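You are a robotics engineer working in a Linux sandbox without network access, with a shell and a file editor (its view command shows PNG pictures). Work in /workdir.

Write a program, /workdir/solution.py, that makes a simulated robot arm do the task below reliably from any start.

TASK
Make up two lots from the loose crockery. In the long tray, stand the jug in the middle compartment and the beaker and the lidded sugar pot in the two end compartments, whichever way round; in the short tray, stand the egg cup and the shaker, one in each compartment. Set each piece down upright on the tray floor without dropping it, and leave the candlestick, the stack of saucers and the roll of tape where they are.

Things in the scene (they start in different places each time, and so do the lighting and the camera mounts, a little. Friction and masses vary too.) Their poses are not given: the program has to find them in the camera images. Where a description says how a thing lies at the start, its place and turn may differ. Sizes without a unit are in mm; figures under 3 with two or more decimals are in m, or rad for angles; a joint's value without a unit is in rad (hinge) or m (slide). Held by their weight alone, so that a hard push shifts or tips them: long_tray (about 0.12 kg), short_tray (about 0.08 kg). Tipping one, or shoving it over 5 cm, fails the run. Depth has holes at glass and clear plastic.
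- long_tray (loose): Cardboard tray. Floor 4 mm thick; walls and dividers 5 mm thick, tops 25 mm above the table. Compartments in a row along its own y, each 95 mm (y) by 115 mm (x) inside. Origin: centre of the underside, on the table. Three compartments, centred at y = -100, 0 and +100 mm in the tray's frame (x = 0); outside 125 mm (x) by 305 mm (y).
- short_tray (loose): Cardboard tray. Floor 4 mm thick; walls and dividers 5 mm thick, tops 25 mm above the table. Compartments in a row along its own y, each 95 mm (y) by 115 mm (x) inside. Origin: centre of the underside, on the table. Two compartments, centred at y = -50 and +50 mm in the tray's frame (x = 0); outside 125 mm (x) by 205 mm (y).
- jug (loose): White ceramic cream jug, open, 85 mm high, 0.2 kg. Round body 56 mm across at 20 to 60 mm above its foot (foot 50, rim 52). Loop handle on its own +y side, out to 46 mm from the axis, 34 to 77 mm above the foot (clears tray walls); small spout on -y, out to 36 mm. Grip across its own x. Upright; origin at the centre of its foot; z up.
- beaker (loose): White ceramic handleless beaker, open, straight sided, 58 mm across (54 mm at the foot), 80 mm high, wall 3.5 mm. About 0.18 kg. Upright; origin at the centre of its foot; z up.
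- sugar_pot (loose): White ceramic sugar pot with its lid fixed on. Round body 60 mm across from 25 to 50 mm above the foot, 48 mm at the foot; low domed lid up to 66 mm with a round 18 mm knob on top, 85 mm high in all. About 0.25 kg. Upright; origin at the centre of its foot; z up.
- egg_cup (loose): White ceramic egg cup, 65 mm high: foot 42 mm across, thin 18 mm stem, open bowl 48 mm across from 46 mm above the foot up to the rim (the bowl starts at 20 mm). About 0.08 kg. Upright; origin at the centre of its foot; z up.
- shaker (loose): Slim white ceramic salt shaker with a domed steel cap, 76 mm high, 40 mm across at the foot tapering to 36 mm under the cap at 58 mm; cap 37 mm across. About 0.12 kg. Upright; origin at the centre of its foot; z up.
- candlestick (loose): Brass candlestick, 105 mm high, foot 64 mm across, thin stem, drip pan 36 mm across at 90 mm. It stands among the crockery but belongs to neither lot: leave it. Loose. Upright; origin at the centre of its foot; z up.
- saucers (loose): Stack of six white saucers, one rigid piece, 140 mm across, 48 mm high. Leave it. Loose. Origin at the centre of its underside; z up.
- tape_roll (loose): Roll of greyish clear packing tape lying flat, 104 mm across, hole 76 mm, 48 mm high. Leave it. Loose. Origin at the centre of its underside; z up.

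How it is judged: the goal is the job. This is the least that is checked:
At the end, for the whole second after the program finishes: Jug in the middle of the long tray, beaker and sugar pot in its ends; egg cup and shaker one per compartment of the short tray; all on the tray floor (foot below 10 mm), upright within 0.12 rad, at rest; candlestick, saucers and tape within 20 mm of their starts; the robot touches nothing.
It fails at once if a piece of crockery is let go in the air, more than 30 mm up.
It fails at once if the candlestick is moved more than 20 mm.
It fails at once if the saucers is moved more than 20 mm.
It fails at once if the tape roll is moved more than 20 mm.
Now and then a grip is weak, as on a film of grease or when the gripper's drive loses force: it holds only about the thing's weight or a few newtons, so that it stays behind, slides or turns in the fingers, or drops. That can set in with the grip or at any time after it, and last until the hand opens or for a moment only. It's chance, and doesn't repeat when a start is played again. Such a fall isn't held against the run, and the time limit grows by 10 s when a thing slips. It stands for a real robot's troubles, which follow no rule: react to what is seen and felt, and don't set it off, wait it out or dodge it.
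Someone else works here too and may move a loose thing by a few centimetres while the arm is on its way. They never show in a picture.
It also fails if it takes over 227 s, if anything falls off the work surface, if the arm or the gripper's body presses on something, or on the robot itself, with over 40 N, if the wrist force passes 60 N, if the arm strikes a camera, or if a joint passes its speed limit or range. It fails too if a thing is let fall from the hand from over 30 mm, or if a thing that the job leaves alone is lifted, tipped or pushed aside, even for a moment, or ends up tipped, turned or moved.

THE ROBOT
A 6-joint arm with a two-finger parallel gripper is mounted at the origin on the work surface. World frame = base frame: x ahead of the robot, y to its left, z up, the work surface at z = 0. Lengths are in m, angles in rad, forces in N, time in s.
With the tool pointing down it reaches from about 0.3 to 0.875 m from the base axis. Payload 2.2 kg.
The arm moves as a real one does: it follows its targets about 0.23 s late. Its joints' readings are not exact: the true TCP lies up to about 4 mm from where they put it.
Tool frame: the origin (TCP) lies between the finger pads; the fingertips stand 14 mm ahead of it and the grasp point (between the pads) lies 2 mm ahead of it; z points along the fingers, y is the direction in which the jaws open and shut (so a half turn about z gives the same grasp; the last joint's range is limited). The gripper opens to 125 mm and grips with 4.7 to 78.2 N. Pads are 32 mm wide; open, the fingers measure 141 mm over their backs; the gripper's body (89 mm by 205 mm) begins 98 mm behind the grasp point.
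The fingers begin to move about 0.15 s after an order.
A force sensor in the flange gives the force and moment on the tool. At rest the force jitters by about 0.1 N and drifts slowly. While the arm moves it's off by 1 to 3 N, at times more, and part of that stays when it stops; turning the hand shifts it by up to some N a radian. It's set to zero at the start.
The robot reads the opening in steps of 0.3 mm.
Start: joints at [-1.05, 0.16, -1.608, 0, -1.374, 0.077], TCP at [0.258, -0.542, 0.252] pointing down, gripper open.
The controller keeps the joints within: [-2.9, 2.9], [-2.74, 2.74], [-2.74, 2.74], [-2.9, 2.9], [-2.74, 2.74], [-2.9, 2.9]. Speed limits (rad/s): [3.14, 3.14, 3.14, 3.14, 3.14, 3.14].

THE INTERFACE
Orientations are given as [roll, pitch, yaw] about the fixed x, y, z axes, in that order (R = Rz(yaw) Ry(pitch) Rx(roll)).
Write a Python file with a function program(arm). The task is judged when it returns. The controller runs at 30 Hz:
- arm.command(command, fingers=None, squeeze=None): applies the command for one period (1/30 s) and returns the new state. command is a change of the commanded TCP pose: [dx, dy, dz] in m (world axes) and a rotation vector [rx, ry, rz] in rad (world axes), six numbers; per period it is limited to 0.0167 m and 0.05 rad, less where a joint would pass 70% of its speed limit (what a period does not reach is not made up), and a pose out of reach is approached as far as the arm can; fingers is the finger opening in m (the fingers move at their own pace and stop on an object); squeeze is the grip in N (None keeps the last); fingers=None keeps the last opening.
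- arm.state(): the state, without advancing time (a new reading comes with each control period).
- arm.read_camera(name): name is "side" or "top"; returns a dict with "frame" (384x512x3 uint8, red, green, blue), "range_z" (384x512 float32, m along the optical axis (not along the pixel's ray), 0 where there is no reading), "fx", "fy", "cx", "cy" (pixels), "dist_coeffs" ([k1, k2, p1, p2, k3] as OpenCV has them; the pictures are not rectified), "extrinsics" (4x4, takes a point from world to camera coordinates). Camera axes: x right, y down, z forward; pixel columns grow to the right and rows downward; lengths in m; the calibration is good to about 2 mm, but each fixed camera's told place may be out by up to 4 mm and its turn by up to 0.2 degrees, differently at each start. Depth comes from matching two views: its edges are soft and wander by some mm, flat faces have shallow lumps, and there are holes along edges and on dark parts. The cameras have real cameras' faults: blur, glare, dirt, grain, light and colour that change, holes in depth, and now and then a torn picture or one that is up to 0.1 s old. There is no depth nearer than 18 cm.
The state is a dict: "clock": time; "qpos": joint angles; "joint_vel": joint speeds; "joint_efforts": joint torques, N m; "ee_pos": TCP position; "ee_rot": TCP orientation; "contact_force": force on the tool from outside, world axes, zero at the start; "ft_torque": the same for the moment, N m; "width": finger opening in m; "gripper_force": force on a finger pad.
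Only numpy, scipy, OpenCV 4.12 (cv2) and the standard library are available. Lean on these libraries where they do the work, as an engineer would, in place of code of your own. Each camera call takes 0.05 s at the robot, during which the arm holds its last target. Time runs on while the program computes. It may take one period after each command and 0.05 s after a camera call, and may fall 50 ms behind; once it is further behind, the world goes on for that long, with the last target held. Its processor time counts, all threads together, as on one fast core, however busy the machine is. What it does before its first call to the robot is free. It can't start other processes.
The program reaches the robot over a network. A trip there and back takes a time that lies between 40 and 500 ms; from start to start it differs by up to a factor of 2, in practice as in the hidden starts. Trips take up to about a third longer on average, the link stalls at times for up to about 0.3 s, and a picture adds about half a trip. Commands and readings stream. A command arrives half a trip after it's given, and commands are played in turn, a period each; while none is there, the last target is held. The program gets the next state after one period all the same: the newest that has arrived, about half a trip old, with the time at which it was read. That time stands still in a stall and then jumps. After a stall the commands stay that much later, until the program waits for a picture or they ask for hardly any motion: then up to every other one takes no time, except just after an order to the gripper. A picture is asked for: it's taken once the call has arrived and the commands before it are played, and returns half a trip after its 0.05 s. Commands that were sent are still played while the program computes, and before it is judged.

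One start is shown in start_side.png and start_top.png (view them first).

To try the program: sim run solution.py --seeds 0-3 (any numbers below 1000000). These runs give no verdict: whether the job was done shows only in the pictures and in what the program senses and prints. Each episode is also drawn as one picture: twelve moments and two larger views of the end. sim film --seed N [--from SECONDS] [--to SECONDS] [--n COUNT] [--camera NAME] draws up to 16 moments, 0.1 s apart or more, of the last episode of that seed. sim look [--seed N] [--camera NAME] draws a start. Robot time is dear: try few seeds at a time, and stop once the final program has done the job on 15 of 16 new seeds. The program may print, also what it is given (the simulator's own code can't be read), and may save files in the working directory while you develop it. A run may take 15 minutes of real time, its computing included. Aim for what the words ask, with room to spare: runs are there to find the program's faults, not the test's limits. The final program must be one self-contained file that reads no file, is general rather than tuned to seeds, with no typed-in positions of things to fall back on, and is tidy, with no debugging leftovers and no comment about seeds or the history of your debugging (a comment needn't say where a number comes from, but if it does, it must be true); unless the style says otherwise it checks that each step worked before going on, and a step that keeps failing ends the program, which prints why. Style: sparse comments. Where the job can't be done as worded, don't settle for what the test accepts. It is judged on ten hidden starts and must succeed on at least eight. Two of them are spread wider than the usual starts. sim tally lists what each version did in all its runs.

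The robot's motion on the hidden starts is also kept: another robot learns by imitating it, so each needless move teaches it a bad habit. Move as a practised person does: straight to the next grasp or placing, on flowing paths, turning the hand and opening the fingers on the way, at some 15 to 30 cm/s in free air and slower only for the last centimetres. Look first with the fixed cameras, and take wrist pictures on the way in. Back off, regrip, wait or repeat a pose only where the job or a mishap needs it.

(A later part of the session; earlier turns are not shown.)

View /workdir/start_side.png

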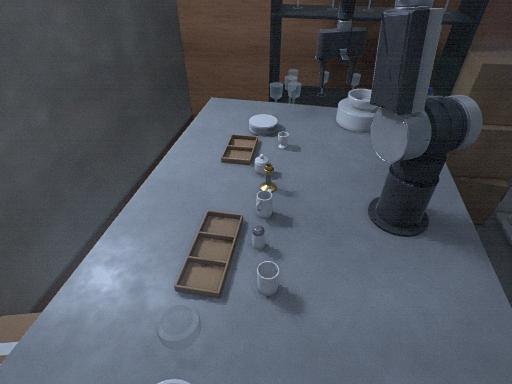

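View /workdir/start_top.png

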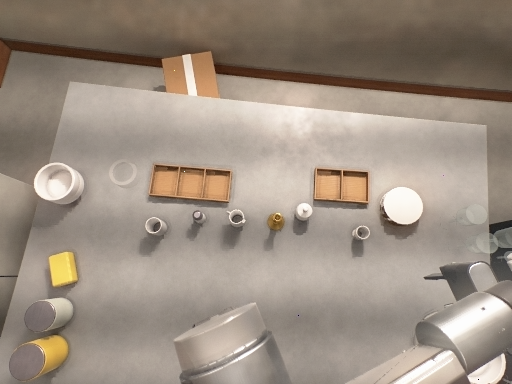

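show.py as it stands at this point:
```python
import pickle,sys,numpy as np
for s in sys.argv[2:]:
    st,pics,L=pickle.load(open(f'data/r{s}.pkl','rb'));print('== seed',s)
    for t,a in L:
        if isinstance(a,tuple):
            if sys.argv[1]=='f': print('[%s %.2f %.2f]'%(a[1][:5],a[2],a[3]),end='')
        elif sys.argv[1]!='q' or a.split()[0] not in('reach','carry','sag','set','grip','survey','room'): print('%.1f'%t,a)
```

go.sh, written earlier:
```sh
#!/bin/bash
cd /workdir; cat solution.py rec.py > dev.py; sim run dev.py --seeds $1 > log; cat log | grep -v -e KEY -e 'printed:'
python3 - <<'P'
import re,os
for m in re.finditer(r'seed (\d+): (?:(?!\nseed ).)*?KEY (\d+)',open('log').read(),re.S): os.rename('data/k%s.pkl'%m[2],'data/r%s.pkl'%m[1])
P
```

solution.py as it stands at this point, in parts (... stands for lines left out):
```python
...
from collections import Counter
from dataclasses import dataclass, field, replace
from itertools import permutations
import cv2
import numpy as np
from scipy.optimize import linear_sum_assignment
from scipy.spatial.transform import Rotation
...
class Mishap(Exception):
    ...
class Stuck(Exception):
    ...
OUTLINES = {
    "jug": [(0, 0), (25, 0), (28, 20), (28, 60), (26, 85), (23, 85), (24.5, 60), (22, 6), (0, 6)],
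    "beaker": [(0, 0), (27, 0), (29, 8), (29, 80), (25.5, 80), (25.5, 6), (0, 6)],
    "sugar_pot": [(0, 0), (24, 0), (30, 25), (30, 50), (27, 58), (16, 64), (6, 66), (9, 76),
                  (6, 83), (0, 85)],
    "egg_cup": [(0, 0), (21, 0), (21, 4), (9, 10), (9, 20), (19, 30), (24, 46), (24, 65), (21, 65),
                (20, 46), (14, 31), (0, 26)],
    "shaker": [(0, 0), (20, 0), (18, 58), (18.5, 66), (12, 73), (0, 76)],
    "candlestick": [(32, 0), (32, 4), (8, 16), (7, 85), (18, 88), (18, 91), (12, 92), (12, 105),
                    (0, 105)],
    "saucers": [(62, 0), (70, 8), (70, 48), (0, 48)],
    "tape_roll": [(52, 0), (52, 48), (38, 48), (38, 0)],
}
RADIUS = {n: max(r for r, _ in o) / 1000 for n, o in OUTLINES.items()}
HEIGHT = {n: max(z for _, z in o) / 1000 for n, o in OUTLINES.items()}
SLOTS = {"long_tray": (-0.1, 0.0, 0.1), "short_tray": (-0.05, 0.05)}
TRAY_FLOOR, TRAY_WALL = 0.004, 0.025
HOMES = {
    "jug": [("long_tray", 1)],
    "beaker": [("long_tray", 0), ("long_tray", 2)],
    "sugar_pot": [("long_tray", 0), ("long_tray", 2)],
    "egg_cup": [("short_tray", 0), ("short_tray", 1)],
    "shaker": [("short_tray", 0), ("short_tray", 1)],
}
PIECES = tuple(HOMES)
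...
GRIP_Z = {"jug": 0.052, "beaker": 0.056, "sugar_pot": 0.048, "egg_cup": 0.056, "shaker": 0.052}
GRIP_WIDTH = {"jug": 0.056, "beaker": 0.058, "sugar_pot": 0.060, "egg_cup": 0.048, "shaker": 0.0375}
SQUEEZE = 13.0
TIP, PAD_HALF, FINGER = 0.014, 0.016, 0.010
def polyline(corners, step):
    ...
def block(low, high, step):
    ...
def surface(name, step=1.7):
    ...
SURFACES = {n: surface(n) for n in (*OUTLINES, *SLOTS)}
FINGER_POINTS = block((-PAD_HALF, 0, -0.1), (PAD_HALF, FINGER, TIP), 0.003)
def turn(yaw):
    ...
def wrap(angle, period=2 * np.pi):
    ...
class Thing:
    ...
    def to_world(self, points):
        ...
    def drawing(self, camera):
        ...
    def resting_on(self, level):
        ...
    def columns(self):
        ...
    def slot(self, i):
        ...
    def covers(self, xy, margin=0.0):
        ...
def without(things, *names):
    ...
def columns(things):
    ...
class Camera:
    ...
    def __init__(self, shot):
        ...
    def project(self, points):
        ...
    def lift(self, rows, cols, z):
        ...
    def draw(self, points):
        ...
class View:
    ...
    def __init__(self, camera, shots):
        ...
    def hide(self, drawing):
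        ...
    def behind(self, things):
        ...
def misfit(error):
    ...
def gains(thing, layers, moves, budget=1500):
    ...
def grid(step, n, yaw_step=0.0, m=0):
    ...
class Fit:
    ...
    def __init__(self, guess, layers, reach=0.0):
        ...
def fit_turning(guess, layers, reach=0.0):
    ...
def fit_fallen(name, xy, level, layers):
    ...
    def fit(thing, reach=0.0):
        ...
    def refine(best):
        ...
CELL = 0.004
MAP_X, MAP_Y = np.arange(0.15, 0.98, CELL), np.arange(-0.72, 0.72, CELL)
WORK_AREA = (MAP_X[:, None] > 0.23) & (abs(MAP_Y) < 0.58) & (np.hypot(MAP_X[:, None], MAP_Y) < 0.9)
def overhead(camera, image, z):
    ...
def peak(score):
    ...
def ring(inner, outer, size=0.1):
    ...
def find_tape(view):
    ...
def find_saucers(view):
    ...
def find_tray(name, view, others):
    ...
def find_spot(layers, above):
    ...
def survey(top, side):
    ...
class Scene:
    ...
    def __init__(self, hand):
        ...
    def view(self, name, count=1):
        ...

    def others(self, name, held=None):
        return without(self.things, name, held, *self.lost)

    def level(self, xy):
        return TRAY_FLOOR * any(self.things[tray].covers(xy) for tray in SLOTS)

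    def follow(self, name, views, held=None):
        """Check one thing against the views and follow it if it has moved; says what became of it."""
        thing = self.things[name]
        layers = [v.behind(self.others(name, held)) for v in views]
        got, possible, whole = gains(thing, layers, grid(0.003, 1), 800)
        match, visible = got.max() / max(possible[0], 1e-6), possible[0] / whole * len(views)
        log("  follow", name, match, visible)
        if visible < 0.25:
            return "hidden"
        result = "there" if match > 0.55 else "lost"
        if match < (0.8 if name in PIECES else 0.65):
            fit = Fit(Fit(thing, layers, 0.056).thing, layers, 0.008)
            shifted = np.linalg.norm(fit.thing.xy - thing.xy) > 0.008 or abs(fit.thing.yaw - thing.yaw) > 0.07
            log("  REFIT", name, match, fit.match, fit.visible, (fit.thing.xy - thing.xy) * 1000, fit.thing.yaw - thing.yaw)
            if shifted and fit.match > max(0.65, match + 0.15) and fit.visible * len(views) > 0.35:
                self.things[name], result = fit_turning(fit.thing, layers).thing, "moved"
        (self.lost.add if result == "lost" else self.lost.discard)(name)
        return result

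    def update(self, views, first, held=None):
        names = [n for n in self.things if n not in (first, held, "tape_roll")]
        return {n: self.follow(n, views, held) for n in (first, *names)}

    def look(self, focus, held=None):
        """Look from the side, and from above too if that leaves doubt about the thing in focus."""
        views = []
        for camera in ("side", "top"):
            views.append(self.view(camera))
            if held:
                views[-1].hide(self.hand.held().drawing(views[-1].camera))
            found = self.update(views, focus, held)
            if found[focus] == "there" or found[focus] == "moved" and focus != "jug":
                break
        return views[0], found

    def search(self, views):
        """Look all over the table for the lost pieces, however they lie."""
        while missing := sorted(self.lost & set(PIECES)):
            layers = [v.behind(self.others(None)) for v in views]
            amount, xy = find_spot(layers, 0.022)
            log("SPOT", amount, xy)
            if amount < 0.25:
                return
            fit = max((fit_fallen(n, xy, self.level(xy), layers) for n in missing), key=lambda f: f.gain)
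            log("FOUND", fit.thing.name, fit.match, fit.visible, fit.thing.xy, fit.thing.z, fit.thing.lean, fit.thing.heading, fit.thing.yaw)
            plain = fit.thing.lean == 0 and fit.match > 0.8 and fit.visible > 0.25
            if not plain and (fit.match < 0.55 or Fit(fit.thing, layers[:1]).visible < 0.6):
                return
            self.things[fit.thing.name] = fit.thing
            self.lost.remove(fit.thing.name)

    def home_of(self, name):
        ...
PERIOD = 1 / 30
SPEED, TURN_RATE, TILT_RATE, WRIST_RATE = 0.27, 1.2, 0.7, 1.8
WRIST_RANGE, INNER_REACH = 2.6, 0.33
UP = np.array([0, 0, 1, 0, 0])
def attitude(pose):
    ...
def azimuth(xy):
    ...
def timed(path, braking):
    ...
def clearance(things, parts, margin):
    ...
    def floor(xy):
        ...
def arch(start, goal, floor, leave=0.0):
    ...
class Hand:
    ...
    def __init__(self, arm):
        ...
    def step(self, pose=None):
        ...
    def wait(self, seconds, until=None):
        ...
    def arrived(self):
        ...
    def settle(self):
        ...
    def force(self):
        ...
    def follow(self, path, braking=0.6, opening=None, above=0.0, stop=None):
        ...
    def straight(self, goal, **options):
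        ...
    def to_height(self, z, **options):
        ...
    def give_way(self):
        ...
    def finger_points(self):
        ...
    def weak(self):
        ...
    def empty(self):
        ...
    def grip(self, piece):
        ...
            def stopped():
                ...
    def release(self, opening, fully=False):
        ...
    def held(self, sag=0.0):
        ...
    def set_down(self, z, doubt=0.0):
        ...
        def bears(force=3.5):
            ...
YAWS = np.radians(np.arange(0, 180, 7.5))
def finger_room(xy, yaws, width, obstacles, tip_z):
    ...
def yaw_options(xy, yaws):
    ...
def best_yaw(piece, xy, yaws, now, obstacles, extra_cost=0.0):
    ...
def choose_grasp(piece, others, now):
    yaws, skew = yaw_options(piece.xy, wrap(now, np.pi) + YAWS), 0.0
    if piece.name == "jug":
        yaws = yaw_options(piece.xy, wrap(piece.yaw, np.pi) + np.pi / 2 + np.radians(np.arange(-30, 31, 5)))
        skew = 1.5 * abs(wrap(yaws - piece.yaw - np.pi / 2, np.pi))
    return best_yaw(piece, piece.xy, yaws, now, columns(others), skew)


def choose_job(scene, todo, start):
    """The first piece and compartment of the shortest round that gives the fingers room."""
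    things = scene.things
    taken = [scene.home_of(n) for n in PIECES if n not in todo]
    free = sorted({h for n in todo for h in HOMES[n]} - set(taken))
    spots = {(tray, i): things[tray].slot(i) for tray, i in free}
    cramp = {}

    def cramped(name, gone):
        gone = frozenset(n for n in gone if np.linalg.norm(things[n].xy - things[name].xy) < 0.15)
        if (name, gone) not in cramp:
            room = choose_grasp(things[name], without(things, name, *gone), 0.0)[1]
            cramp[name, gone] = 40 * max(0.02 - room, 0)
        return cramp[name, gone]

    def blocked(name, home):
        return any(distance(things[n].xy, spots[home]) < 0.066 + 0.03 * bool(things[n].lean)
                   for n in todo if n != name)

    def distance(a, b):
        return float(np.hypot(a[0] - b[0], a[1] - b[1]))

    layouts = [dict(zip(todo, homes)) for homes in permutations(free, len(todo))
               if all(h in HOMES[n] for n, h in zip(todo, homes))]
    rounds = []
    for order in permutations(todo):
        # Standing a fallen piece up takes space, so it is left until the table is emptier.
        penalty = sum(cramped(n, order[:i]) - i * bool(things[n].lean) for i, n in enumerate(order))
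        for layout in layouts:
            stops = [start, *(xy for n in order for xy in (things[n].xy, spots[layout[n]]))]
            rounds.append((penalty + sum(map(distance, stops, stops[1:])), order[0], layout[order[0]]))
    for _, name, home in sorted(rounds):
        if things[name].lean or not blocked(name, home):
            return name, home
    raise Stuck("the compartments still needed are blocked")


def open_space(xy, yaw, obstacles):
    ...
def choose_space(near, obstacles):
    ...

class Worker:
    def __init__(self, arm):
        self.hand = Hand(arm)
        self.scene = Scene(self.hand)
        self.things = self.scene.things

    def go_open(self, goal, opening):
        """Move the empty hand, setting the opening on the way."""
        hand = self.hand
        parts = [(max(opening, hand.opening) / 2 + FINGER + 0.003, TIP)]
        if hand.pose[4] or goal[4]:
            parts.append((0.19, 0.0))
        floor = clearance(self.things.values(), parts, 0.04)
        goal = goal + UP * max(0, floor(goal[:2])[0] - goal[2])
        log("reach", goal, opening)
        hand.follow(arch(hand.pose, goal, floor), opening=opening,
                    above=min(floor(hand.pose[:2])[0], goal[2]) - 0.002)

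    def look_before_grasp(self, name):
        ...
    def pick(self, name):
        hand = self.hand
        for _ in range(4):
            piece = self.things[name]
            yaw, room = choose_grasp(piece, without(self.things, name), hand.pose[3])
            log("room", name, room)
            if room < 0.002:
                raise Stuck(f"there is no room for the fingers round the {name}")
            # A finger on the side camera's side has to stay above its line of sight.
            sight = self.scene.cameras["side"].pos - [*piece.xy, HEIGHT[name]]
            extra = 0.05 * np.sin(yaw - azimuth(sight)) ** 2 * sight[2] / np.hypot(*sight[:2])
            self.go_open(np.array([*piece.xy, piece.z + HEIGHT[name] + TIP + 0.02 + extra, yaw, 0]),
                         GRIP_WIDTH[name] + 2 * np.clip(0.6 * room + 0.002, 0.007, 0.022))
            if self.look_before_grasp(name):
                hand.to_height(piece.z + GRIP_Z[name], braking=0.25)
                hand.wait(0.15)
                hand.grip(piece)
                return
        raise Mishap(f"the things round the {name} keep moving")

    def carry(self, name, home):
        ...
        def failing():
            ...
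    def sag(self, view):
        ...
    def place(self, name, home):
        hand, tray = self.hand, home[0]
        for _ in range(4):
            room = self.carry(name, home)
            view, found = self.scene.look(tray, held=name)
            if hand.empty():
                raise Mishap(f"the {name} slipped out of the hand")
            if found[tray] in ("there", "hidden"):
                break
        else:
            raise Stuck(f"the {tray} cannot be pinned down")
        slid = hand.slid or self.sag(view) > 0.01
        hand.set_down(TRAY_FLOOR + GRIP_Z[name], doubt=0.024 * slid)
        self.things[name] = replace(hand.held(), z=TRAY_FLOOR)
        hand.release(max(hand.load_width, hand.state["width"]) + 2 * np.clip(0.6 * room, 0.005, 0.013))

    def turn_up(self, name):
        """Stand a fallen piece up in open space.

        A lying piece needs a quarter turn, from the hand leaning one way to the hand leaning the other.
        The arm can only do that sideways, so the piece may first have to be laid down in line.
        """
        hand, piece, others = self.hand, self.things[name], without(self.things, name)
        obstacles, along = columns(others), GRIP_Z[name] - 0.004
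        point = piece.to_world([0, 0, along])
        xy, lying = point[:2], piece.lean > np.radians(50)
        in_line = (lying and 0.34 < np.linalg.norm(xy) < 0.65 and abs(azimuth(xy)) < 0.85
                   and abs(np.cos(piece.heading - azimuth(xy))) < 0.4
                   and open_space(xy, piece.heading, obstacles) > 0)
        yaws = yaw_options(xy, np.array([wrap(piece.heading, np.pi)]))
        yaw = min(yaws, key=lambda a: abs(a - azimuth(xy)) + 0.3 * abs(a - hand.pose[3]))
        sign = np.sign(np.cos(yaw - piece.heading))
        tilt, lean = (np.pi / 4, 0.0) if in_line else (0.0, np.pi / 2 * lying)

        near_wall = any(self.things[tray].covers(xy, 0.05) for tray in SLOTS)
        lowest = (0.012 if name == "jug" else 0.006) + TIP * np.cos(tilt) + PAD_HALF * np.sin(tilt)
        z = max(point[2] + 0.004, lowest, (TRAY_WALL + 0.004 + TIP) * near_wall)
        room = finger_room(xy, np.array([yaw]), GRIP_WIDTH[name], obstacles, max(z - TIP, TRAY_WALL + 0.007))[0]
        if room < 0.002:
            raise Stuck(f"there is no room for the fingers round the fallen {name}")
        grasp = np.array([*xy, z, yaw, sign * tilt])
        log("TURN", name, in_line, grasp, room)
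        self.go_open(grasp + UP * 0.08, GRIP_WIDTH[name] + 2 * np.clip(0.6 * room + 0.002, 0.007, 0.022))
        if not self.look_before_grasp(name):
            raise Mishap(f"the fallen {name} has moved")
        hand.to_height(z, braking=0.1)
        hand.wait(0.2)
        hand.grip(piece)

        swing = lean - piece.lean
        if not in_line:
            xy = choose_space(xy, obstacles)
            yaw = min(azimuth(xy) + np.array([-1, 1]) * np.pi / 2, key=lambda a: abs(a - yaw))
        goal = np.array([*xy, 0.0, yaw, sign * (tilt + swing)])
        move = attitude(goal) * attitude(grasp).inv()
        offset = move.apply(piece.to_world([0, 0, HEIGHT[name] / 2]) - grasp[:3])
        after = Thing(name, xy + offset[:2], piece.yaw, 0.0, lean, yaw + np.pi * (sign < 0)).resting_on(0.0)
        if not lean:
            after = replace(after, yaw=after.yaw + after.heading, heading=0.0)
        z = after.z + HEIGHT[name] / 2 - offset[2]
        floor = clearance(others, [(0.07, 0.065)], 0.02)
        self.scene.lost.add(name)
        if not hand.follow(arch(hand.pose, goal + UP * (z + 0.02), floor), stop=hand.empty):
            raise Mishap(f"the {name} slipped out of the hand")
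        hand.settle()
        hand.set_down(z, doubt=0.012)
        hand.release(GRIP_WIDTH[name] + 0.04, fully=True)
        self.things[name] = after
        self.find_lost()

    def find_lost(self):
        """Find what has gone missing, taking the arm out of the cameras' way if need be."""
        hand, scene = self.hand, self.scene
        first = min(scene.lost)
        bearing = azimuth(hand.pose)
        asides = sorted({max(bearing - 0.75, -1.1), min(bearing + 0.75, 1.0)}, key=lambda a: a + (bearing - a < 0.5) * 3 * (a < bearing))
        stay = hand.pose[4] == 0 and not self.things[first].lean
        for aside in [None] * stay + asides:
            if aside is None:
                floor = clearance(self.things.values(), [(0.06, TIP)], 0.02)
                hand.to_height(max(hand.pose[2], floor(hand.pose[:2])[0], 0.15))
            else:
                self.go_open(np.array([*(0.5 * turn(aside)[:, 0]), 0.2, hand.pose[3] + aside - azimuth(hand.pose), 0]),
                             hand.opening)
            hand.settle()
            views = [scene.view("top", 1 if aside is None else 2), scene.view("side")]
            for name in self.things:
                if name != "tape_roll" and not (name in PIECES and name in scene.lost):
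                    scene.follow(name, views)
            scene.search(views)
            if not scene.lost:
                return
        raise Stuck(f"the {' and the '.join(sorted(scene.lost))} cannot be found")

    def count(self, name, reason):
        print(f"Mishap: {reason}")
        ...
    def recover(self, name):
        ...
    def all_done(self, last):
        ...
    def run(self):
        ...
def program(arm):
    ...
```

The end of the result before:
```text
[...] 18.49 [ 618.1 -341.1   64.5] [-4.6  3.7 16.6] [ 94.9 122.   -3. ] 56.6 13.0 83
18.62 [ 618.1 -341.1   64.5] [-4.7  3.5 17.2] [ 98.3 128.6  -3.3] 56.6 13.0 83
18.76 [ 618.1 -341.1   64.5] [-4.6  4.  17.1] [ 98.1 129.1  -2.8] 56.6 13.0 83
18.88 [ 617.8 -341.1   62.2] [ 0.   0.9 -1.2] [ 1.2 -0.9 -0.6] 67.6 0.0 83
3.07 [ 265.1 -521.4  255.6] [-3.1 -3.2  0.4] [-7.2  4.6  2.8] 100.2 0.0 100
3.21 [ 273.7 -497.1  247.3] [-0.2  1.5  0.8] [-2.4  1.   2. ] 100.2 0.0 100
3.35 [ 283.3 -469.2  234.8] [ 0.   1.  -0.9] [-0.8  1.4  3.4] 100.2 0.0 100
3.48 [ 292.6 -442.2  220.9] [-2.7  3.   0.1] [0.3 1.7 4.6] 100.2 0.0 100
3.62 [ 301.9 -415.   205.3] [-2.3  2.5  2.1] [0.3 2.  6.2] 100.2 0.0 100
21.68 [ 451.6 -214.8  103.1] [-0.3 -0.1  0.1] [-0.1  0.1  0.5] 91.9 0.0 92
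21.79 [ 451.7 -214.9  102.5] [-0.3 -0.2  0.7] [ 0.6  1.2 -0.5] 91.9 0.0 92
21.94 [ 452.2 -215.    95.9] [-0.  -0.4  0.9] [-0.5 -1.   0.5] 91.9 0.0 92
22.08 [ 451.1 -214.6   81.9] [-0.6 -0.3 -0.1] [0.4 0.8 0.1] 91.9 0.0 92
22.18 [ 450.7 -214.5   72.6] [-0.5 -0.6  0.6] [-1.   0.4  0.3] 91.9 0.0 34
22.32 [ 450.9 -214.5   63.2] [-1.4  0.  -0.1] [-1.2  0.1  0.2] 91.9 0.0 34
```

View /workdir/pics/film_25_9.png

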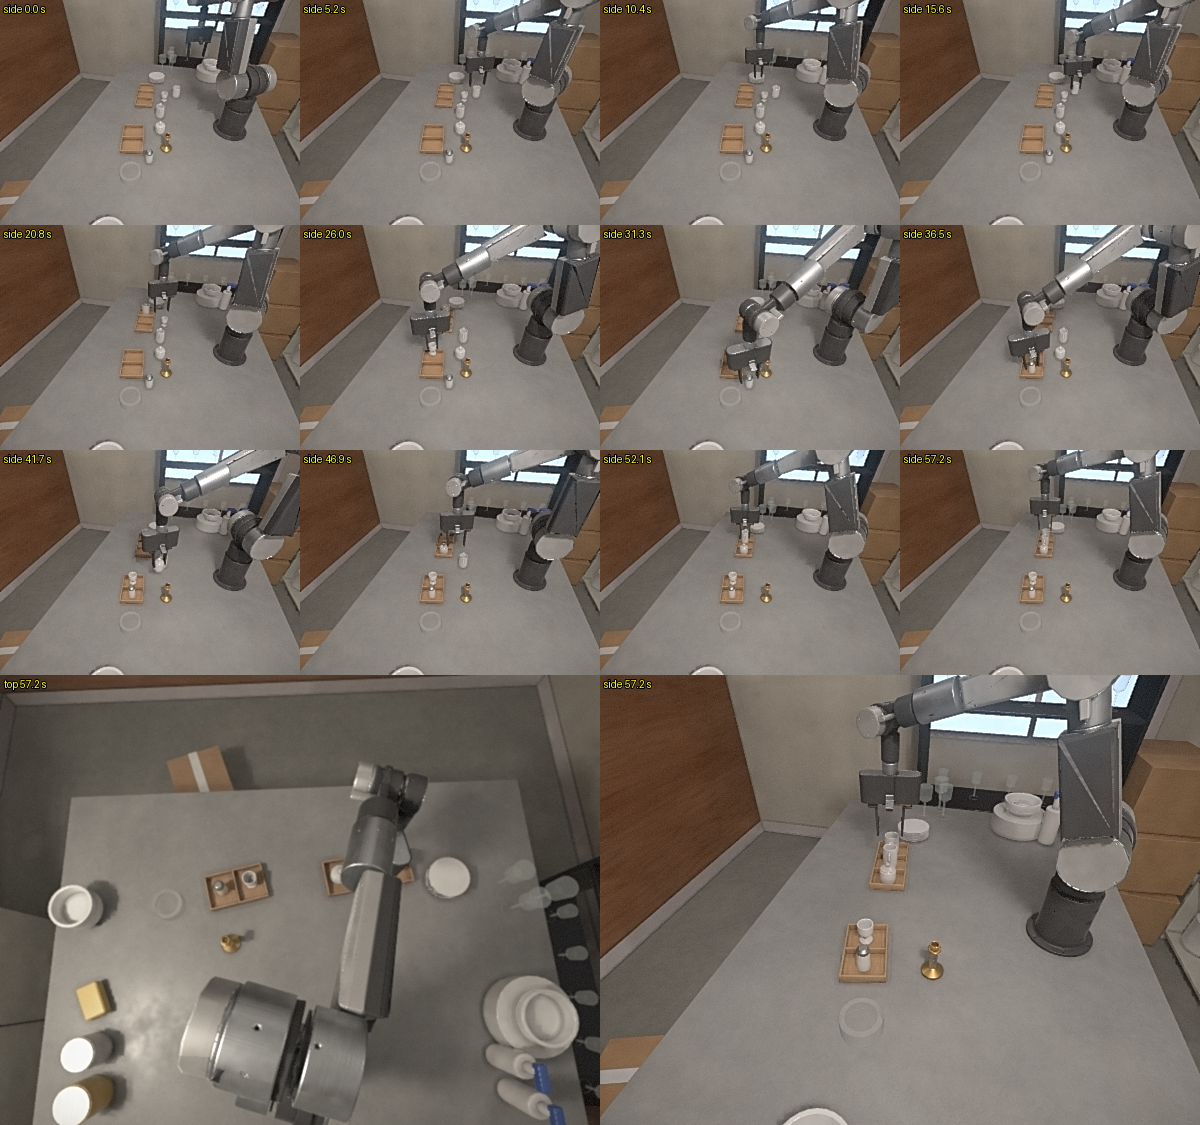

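```bash
cd /workdir; export OMP_NUM_THREADS=1 OPENBLAS_NUM_THREADS=1; cat > t5.py <<'E'
import pickle,numpy as np,solution as S,sys
from solution import *
S.log=lambda *a:0
np.set_printoptions(precision=1,suppress=True,linewidth=200)
class Fake:
    def __init__(s,p): s.p=p;s.i=0;s.s=p[0][2]
    def state(s): return s.s
    def read_camera(s,n):
        m,c,s.s=s.p[s.i];s.i+=1;assert m==n;return c
A=[];B=[]
for seed in (0,1,3,4,5,6,7,8,9,10,11):
    st,pics,L=pickle.load(open(f'data/r{seed}.pkl','rb'))
    arm=Fake(pics);h=Hand(arm);sc=Scene(h);T=sc.things
    v0=View(sc.cameras['side'],[pics[1][1]])
    base={n:Fit(T[n],[v0.behind(without(T,n))],.008).thing.xy-T[n].xy for n in PIECES}
    out=''
    while arm.i<len(pics):
        v=sc.view(pics[arm.i][0]); s=arm.s
        if pics[arm.i-1][0]!='side' or s['gripper_force']>1: continue
        for n in PIECES:
            if n in T and np.linalg.norm(T[n].xy-s['ee_pos'][:2])<.035:
                La=[v.behind(without(T,n))]
                f=Fit(Fit(T[n],La,.04).thing,La,0);g=gains(T[n],La,[[0,0,0]],1000)
                d=(f.thing.xy-T[n].xy)*1000
                out+=f' | {n[:3]} {d} {d-base[n]*1000} v{f.visible:.1f} +{(f.gain-g[0][0])/g[1][0]:.2f}'
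                if np.linalg.norm(d)<12:A.append(d);B.append(d-base[n]*1000)
                del T[n]
    print(seed,out)
print(np.mean(A,0),np.std(A,0),np.mean(B,0),np.std(B,0))
E
python3 t5.py
```

```text
0  | egg [-1. -3.] [-1. -1.] v0.9 +0.01 | jug [-4.  2.] [-2.  2.] v0.5 +0.09 | bea [0. 1.] [1. 2.] v0.3 +0.02 | sug [0. 0.] [1. 0.] v0.3 +0.00 | sha [-1. -2.] [-1. -3.] v0.5 +0.01
1  | sug [ 1. -2.] [-1.  2.] v0.9 +-0.00 | egg [-1. -1.] [-1. -2.] v0.9 +0.01 | bea [-1.  0.] [0. 1.] v1.0 +0.01 | sha [-1.  1.] [1. 2.] v0.9 +0.02 | jug [ 0. -3.] [ 0. -2.] v0.6 +0.01
3  | bea [0. 1.] [-3. -1.] v0.9 +0.01 | egg [-2.  2.] [-1. -3.] v0.9 +0.02 | sug [ 1. -1.] [ 1. -2.] v1.0 +0.00 | sha [-1. -2.] [0. 0.] v0.9 +0.01 | jug [-13.  21.] [-14.  21.] v0.9 +0.77
4  | bea [-2. -6.] [-3. -2.] v0.9 +0.04 | egg [ 0. -2.] [-4. -4.] v0.9 +-0.00 | sha [ 1. -5.] [ 1. -3.] v0.9 +0.00 | jug [ 0. -2.] [2. 0.] v0.9 +0.01 | sug [-1. -3.] [ 1. -1.] v0.9 +0.02
5  | bea [ 0. -1.] [ 0. -1.] v0.8 +-0.00 | sha [-1.  3.] [-2.  0.] v1.0 +0.03 | egg [-1.  0.] [-1.  0.] v0.9 +0.01 | sug [-1.  1.] [-1.  1.] v1.0 +0.00 | jug [ 1. -1.] [1. 0.] v0.8 +0.01
6  | egg [-5.  3.] [-1. -1.] v0.9 +0.12 | sug [2. 0.] [-1.  2.] v0.9 +0.02 | bea [ 1. -1.] [1. 0.] v0.9 +0.01 | sha [-1. -4.] [-1. -3.] v0.9 +0.04 | jug [ 1. -1.] [ 1. -1.] v0.8 +-0.00
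7  | jug [0. 0.] [0. 0.] v0.8 +0.00 | egg [-1.  3.] [0. 2.] v0.9 +0.02 | sha [0. 0.] [0. 0.] v0.9 +0.00 | sug [-2.  1.] [ 1. -1.] v0.9 +0.02 | bea [ 0. -5.] [ 0. -1.] v0.7 +0.02
8  | jug [8. 9.] [7. 6.] v0.8 +0.20 | sug [-1.  0.] [-1. -2.] v0.9 +0.01 | bea [-2.  0.] [-1.  0.] v0.9 +0.02 | egg [0. 0.] [0. 0.] v0.9 +0.00 | sha [-2. -4.] [-2. -2.] v0.8 +0.07
9  | bea [3. 1.] [ 0. -4.] v0.9 +0.03 | egg [0. 5.] [ 0. -1.] v0.9 +0.03 | sha [ 0. -2.] [0. 0.] v1.0 +0.01 | sug [-1.  0.] [-1.  1.] v0.9 +0.01 | jug [-20. -14.] [-22. -11.] v0.9 +0.78
10  | sug [0. 1.] [-1.  5.] v0.9 +0.01 | egg [-1.  1.] [-1.  1.] v0.9 +0.00 | sha [ 1. -1.] [ 3. -1.] v0.7 +0.00 | jug [ 1. -1.] [ 1. -1.] v0.8 +-0.00 | bea [-1.  0.] [-2.  0.] v0.7 +0.00
11  | jug [ 3. -2.] [1. 2.] v0.8 +0.01 | egg [1. 2.] [1. 0.] v0.9 +0.03 | bea [-1.  2.] [-1.  2.] v0.8 +0.00 | sha [-2.  2.] [-2.  3.] v0.9 +0.03 | sug [-2.  3.] [-2. -1.] v0.9 +0.02
[-0.4 -0.4] [1.4 2.2] [-0.4 -0.3] [1.3 1.8]
```

```bash
cd /workdir; python3 - <<'E'
s=open('solution.py').read()
def sub(a,b,new):
    global s
    i=s.index(a); j=s.index(b,i) if b else len(s)
    s=s[:i]+new+s[j:]
sub("    def follow(self, name, views","    def search",'''    def follow(self, name, views, held=None):
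        """Check one thing against the views and follow it if it has moved; says what became of it."""
        thing = self.things[name]
        layers = [v.behind(self.others(name, held)) for v in views]
        got, possible, whole = gains(thing, layers, grid(0.004, 2), 700)
        visible = possible[0] / whole * len(views)
        match, nearby = np.array([got[0], got.max()]) / max(possible[0], 1e-6)
        log("  follow", name, nearby, visible)
        if visible < 0.25:
            return "hidden"
        result = "there" if nearby > 0.55 else "lost"
        if nearby < 0.65 or nearby > match + (0.2 if name in SLOTS else 0.08):
            fit = Fit(Fit(thing, layers, 0.056 if nearby < 0.85 else 0.016).thing, layers, 0.008)
            shifted = np.linalg.norm(fit.thing.xy - thing.xy) > 0.007 or abs(fit.thing.yaw - thing.yaw) > 0.07
            visible = fit.visible * len(views)
            log("  REFIT", name, match, nearby, fit.match, visible, (fit.thing.xy - thing.xy) * 1000, fit.thing.yaw - thing.yaw)
            if shifted and fit.match > 0.65 and visible > 0.35:
                turned = fit_turning(fit.thing, layers)
                log("  TURNED", name, turned.gain / fit.gain, turned.thing.yaw - thing.yaw)
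                self.things[name] = (turned if turned.gain > 1.04 * fit.gain else fit).thing
                result = "moved" if fit.match > 0.75 and visible > 0.5 else "unsure"
        (self.lost.add if result == "lost" else self.lost.discard)(name)
        return result

    def look(self, focus, held=None):
        """Look from the side, and from above too if the thing in focus is not seen. Returns view and results."""
        views, found = [], {n: "hidden" for n in (focus, *self.things) if n not in (held, "tape_roll")}
        for camera in ("side", "top"):
            views.append(self.view(camera))
            if held:
                views[-1].hide(self.hand.held().drawing(views[-1].camera))
            found.update({n: self.follow(n, views, held) for n in found if found[n] in ("hidden", "lost")})
            if found[focus] not in ("hidden", "lost"):
                break
        return views[0], found

''')
sub("    def go_open","    def carry",'''    def go_open(self, goal, opening, braking=0.6):
        """Move the empty hand, setting the opening on the way."""
        hand = self.hand
        parts = [(max(opening, hand.opening) / 2 + FINGER + 0.003, TIP)]
        if hand.pose[4] or goal[4]:
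            parts.append((0.15, 0.0))
        floor = clearance(self.things.values(), parts, 0.04)
        log("reach", goal, opening)
        hand.follow(arch(hand.pose, goal, floor), braking, opening, above=floor(hand.pose[:2])[0] - 0.002)

    def look_before_grasp(self, name):
        """What has become of the piece and its neighbours."""
        found = self.scene.look(name)[1]
        near = [n for n in found if n == name or np.linalg.norm(self.things[n].xy - self.hand.pose[:2]) < 0.13]
        for n in near:
            if found[n] == "lost":
                raise Mishap(f"the {n} is not where it was")
        return {found[n] for n in near}

    def plan_grasp(self, name):
        piece = self.things[name]
        yaw, room = choose_grasp(piece, without(self.things, name), self.hand.pose[3])
        log("room", name, room)
        return np.array([*piece.xy, piece.z + GRIP_Z[name], yaw, 0]), opening_for(name, room)

    def pick(self, name):
        hand = self.hand
        for _ in range(3):
            grasp, opening = self.plan_grasp(name)
            # A finger on the side camera's side has to stay above its line of sight.
            sight = self.scene.cameras["side"].pos - grasp[:3]
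            extra = 0.05 * np.sin(grasp[3] - azimuth(sight)) ** 2 * sight[2] / np.hypot(*sight[:2])
            floor = clearance(self.things.values(), [(opening / 2 + FINGER, TIP)], 0.04)
            hover = max(floor(grasp[:2])[0], self.things[name].z + HEIGHT[name] + TIP + 0.02 + extra)
            self.go_open(grasp + UP * (hover - grasp[2]), opening)
            news = self.look_before_grasp(name)
            if "unsure" not in news:
                break
        else:
            raise Mishap(f"the things round the {name} cannot be pinned down")
        if "moved" in news:
            self.go_open(*self.plan_grasp(name), braking=0.25)
        else:
            hand.to_height(grasp[2], braking=0.25)
        hand.wait(0.15)
        hand.grip(self.things[name])

''')
s=s.replace('''def choose_job(''','''def opening_for(name, room):
    if room < 0.002:
        raise Stuck(f"there is no room for the fingers round the {name}")
    return GRIP_WIDTH[name] + 2 * np.clip(0.6 * room + 0.002, 0.007, 0.022)


def choose_job(''')
s=s.replace('''        if room < 0.002:
            raise Stuck(f"there is no room for the fingers round the fallen {name}")
''','')
s=s.replace('''GRIP_WIDTH[name] + 2 * np.clip(0.6 * room + 0.002, 0.007, 0.022))
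        if not self.look_before_grasp(name):''','''opening_for(name, room))
        if self.look_before_grasp(name) & {"moved", "unsure"}:''')
s=s.replace("self.sag(view) > 0.01","self.sag(view) > 0.005")
s=s.replace("self.go_open(grasp + UP * 0.08,","self.go_open(grasp + UP * (0.135 - z),")
sub("    def find_lost","    def count",'''    def find_lost(self):
        """Find what has gone missing, taking the arm out of the cameras' way if need be."""
        hand, scene = self.hand, self.scene
        bearing = azimuth(hand.pose)
        asides = [max(bearing - 0.75, -1.1), min(bearing + 0.75, 1.0)][::1 if bearing > -0.55 else -1]
        for aside in asides if any(self.things[n].lean for n in scene.lost) or hand.pose[4] else [None, *asides]:
            if aside is None:
                hand.to_height(max(hand.pose[2], 0.15))
            else:
                yaw = np.clip(hand.pose[3], aside - 2, aside + 2)
                self.go_open(np.array([*(0.5 * turn(aside)[:, 0]), 0.18, yaw, 0]), hand.opening)
            hand.settle()
            views = [scene.view("top", 1 if aside is None else 2), scene.view("side")]
            for name in set(self.things) - {"tape_roll"} - (scene.lost & set(PIECES)):
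                scene.follow(name, views)
            scene.search(views)
            if not scene.lost:
                return
        raise Stuck(f"the {' and the '.join(sorted(scene.lost))} cannot be found")

''')
open('solution.py','w').write(s)
E
cat > topple.py <<'E'

import json as _js
_CFG=_js.load(open('cfg.json'))
_place=Worker.place
def _pl(self,name,home):
    if name not in _CFG: return _place(self,name,home)
    where,rel=_CFG.pop(name); hand=self.hand
    others=without(self.things,name)
    xy=self.things[home[0]].slot(home[1]) if where=='tray' else choose_space(hand.pose[:2],columns(others))
    if where=='edge': xy=self.things[home[0]].slot(home[1])+turn(self.things[home[0]].yaw)@[-.045,0]
    h=azimuth(xy)+np.radians(rel); yaw=min(h+np.pi*np.arange(-2,3),key=lambda a:abs(a-azimuth(xy)))
    tilt=np.sign(np.cos(yaw-h))*np.radians(0 if where=='edge' else 43)
    z=GRIP_Z[name]*np.cos(tilt)+.025*abs(np.sin(tilt))+{'tray':.012,'edge':.028}.get(where,.006)
    hand.follow(arch(hand.pose,np.array([*xy,z,yaw,tilt]),clearance(others,[(.08,.07)],.02)))
    hand.settle(); hand.release(.11,fully=True); hand.wait(1)
    hand.to_height(.15)
    raise Mishap('TEST topple '+name)
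Worker.place=_pl
E
sed -i 's/cat solution.py rec.py/cat solution.py $2 rec.py/' go.sh
echo '{"shaker":["table",60],"beaker":["table",100],"jug":["table",-50]}' > cfg.json; ./go.sh 12 topple.py; python3 show.py a 12 | cut -c1-150
```

```text
seed 12: ran (170.56 s, 2.33 s of it while the program computed)
  peaks (forces smoothed over 0.04 s; joint_speed as a share of its limit): {'wrist_N': 23.86, 'joint_speed': 0.64}
    Mishap: TEST topple jug
    Mishap: TEST topple shaker
    Mishap: TEST topple beaker
    Done: all five pieces stand in their compartments.
seed 12 drawn, picture: /workdir/pics/film_26_12.png
1 run
== seed 12
0.0 survey 0.81 2.19 {'saucers': [0.538, -0.532], 'long_tray': [0.677, -0.077], 'short_tray': [0.631, 0.291], 'sugar_pot': [0.514, -0.177], 'jug': [0.
0.0 room jug 0.04
0.0 reach [ 0.41  -0.183  0.13  -0.873  0.   ] 0.10
7.3 grip jug 53.16 13.01 [-0.306  0.26   1.38 ]
12.9 MISHAP TEST topple jug
13.5 reach [ 0.227 -0.446  0.18  -1.353  0.   ] 0.11
17.8 SPOT 2.43 [ 0.286 -0.196]
17.8 FOUND jug 0.90 0.98 [ 0.284 -0.212] -0.01 1.57 4.40 -0.56
17.8 room sugar_pot 0.04
17.8 reach [ 0.514 -0.177  0.121 -1.353  0.   ] 0.10
22.7 grip sugar_pot 59.68 13.00 [-1.359  0.172  1.614]
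22.7 carry sugar_pot ('long_tray', 0) -1.35 0.04 [ 0.661 -0.176  0.087 -1.353  0.   ]
24.8 sag -8.00 0.97 0.60
26.2 set 0.00 -1.00 0.88 3.79
26.8 room egg_cup 0.04
26.8 reach [ 0.493  0.019  0.116 -1.353  0.   ] 0.09
31.3 grip egg_cup 45.96 12.82 [-0.612  0.433  1.461]
31.3 carry egg_cup ('short_tray', 0) -1.22 0.04 [ 0.621  0.242  0.095 -1.222  0.   ]
34.0 sag -8.00 0.94 0.56
35.2 set 0.00 -1.00 0.76 3.67
35.9 room shaker 0.04
35.9 reach [ 0.419  0.268  0.141 -1.091  0.   ] 0.08
40.4 grip shaker 36.70 13.01 [-1.041 -0.106  1.195]
47.5 MISHAP TEST topple shaker
48.2 reach [0.499 0.035 0.18  0.367 0.   ] 0.11
52.8 SPOT 1.50 [ 0.426 -0.328]
52.8 FOUND shaker 0.82 0.97 [ 0.426 -0.332] -0.02 1.57 3.39 0.00
52.8 room beaker 0.04
52.8 reach [0.531 0.097 0.157 0.367 0.   ] 0.10
56.5 grip beaker 56.94 13.00 [ 0.585 -0.477  1.209]
62.4 MISHAP TEST topple beaker
63.1 reach [ 0.322 -0.382  0.18  -1.516  0.   ] 0.11
67.5 SPOT 2.36 [ 0.478 -0.016]
67.5 FOUND beaker 0.81 0.99 [ 0.481 -0.02 ] -0.01 1.57 1.57 0.00
67.5 TURN jug True [ 0.282 -0.217  0.033 -1.885  0.785] 0.04
67.5 reach [ 0.282 -0.217  0.135 -1.885  0.785] 0.10
72.5 grip jug 55.57 13.89 [-2.98   0.849  1.709]
79.6 set 0.01 -6.33 -0.37 3.53
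80.4 reach [ 0.498  0.047  0.18  -1.885  0.   ] 0.10
85.4 SPOT 1.71 [ 0.278 -0.224]
85.4 FOUND jug 0.92 0.92 [ 0.276 -0.223] 0.00 0.00 0.00 3.84
85.4 room jug 0.04
85.4 reach [ 0.276 -0.223  0.133 -0.873  0.   ] 0.10
89.9 grip jug 53.16 13.01 [-1.176 -0.319  1.823]
89.9 carry jug ('long_tray', 1) -0.87 0.04 [ 0.677 -0.077  0.091 -0.873  0.   ]
93.4 sag -8.00 1.02 0.37
94.6 set 0.00 -1.00 0.77 4.01
95.2 TURN beaker True [ 0.481 -0.008  0.033 -1.571 -0.785] 0.04
95.2 reach [ 0.481 -0.008  0.135 -1.571 -0.785] 0.10
100.6 grip beaker 60.02 12.49 [-0.755  0.136  0.093]
107.1 set 0.01 -2.87 3.13 4.16
107.9 reach [ 0.36  -0.347  0.18  -1.571  0.   ] 0.10
112.8 SPOT 1.56 [0.482 0.   ]
112.8 FOUND beaker 0.88 0.89 [ 0.482 -0.003] 0.00 0.00 0.00 0.00
112.8 room beaker 0.04
112.8 reach [ 0.482 -0.003  0.116 -1.571  0.   ] 0.10
117.2 grip beaker 58.65 13.00 [-1.457  0.717  2.083]
117.2 carry beaker ('long_tray', 2) -1.57 0.04 [ 0.693  0.022  0.095 -1.571  0.   ]
119.5 sag -8.00 1.02 0.40
120.7 set 0.00 -1.00 0.97 3.68
121.3 TURN shaker False [ 0.416 -0.334  0.024  0.244 -0.   ] 0.04
121.3 reach [ 0.416 -0.334  0.135  0.244  0.   ] 0.08
127.4 grip shaker 38.76 12.99 [ 0.745 -0.675  1.066]
132.7 set 0.01 -5.27 0.38 4.14
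133.6 reach [0.499 0.035 0.18  0.891 0.   ] 0.08
138.7 SPOT 1.63 [ 0.426 -0.324]
138.7 FOUND shaker 0.83 0.98 [ 0.431 -0.323] -0.02 1.57 0.84 0.00
138.7 TURN shaker True [ 0.438 -0.316  0.027  0.838  0.785] 0.04
138.7 reach [ 0.438 -0.316  0.135  0.838  0.785] 0.08
144.0 grip shaker 37.39 12.43 [ 1.581 -0.702  0.52 ]
150.5 set 0.01 -3.40 3.23 5.26
151.4 reach [0.496 0.063 0.18  0.838 0.   ] 0.08
156.4 SPOT 1.36 [ 0.442 -0.312]
156.4 FOUND shaker 0.95 0.90 [ 0.443 -0.311] 0.00 0.00 0.00 0.00
156.4 room shaker 0.04
156.4 reach [ 0.443 -0.311  0.127  0.838  0.   ] 0.08
159.0   REFIT shaker 0.90 1.00 1.02 0.93 [ 3. -7.] 0.00
159.0   TURNED shaker 1.00 0.00
159.0 room shaker 0.04
159.0 reach [ 0.446 -0.318  0.052  0.838  0.   ] 0.08
161.2 grip shaker 36.36 13.00 [ 1.6   -0.518  1.336]
161.2 carry shaker ('short_tray', 1) 0.84 0.04 [0.641 0.34  0.091 0.838 0.   ]
165.3   REFIT egg_cup 1.10 1.20 1.02 0.53 [-7.  2.] 0.00
165.3   TURNED egg_cup 1.00 0.00
165.3 sag -8.00 0.46 0.03
166.7 set 0.00 -1.00 0.86 3.61
168.8   REFIT shaker 1.01 1.10 1.03 0.75 [2. 4.] 0.00
```

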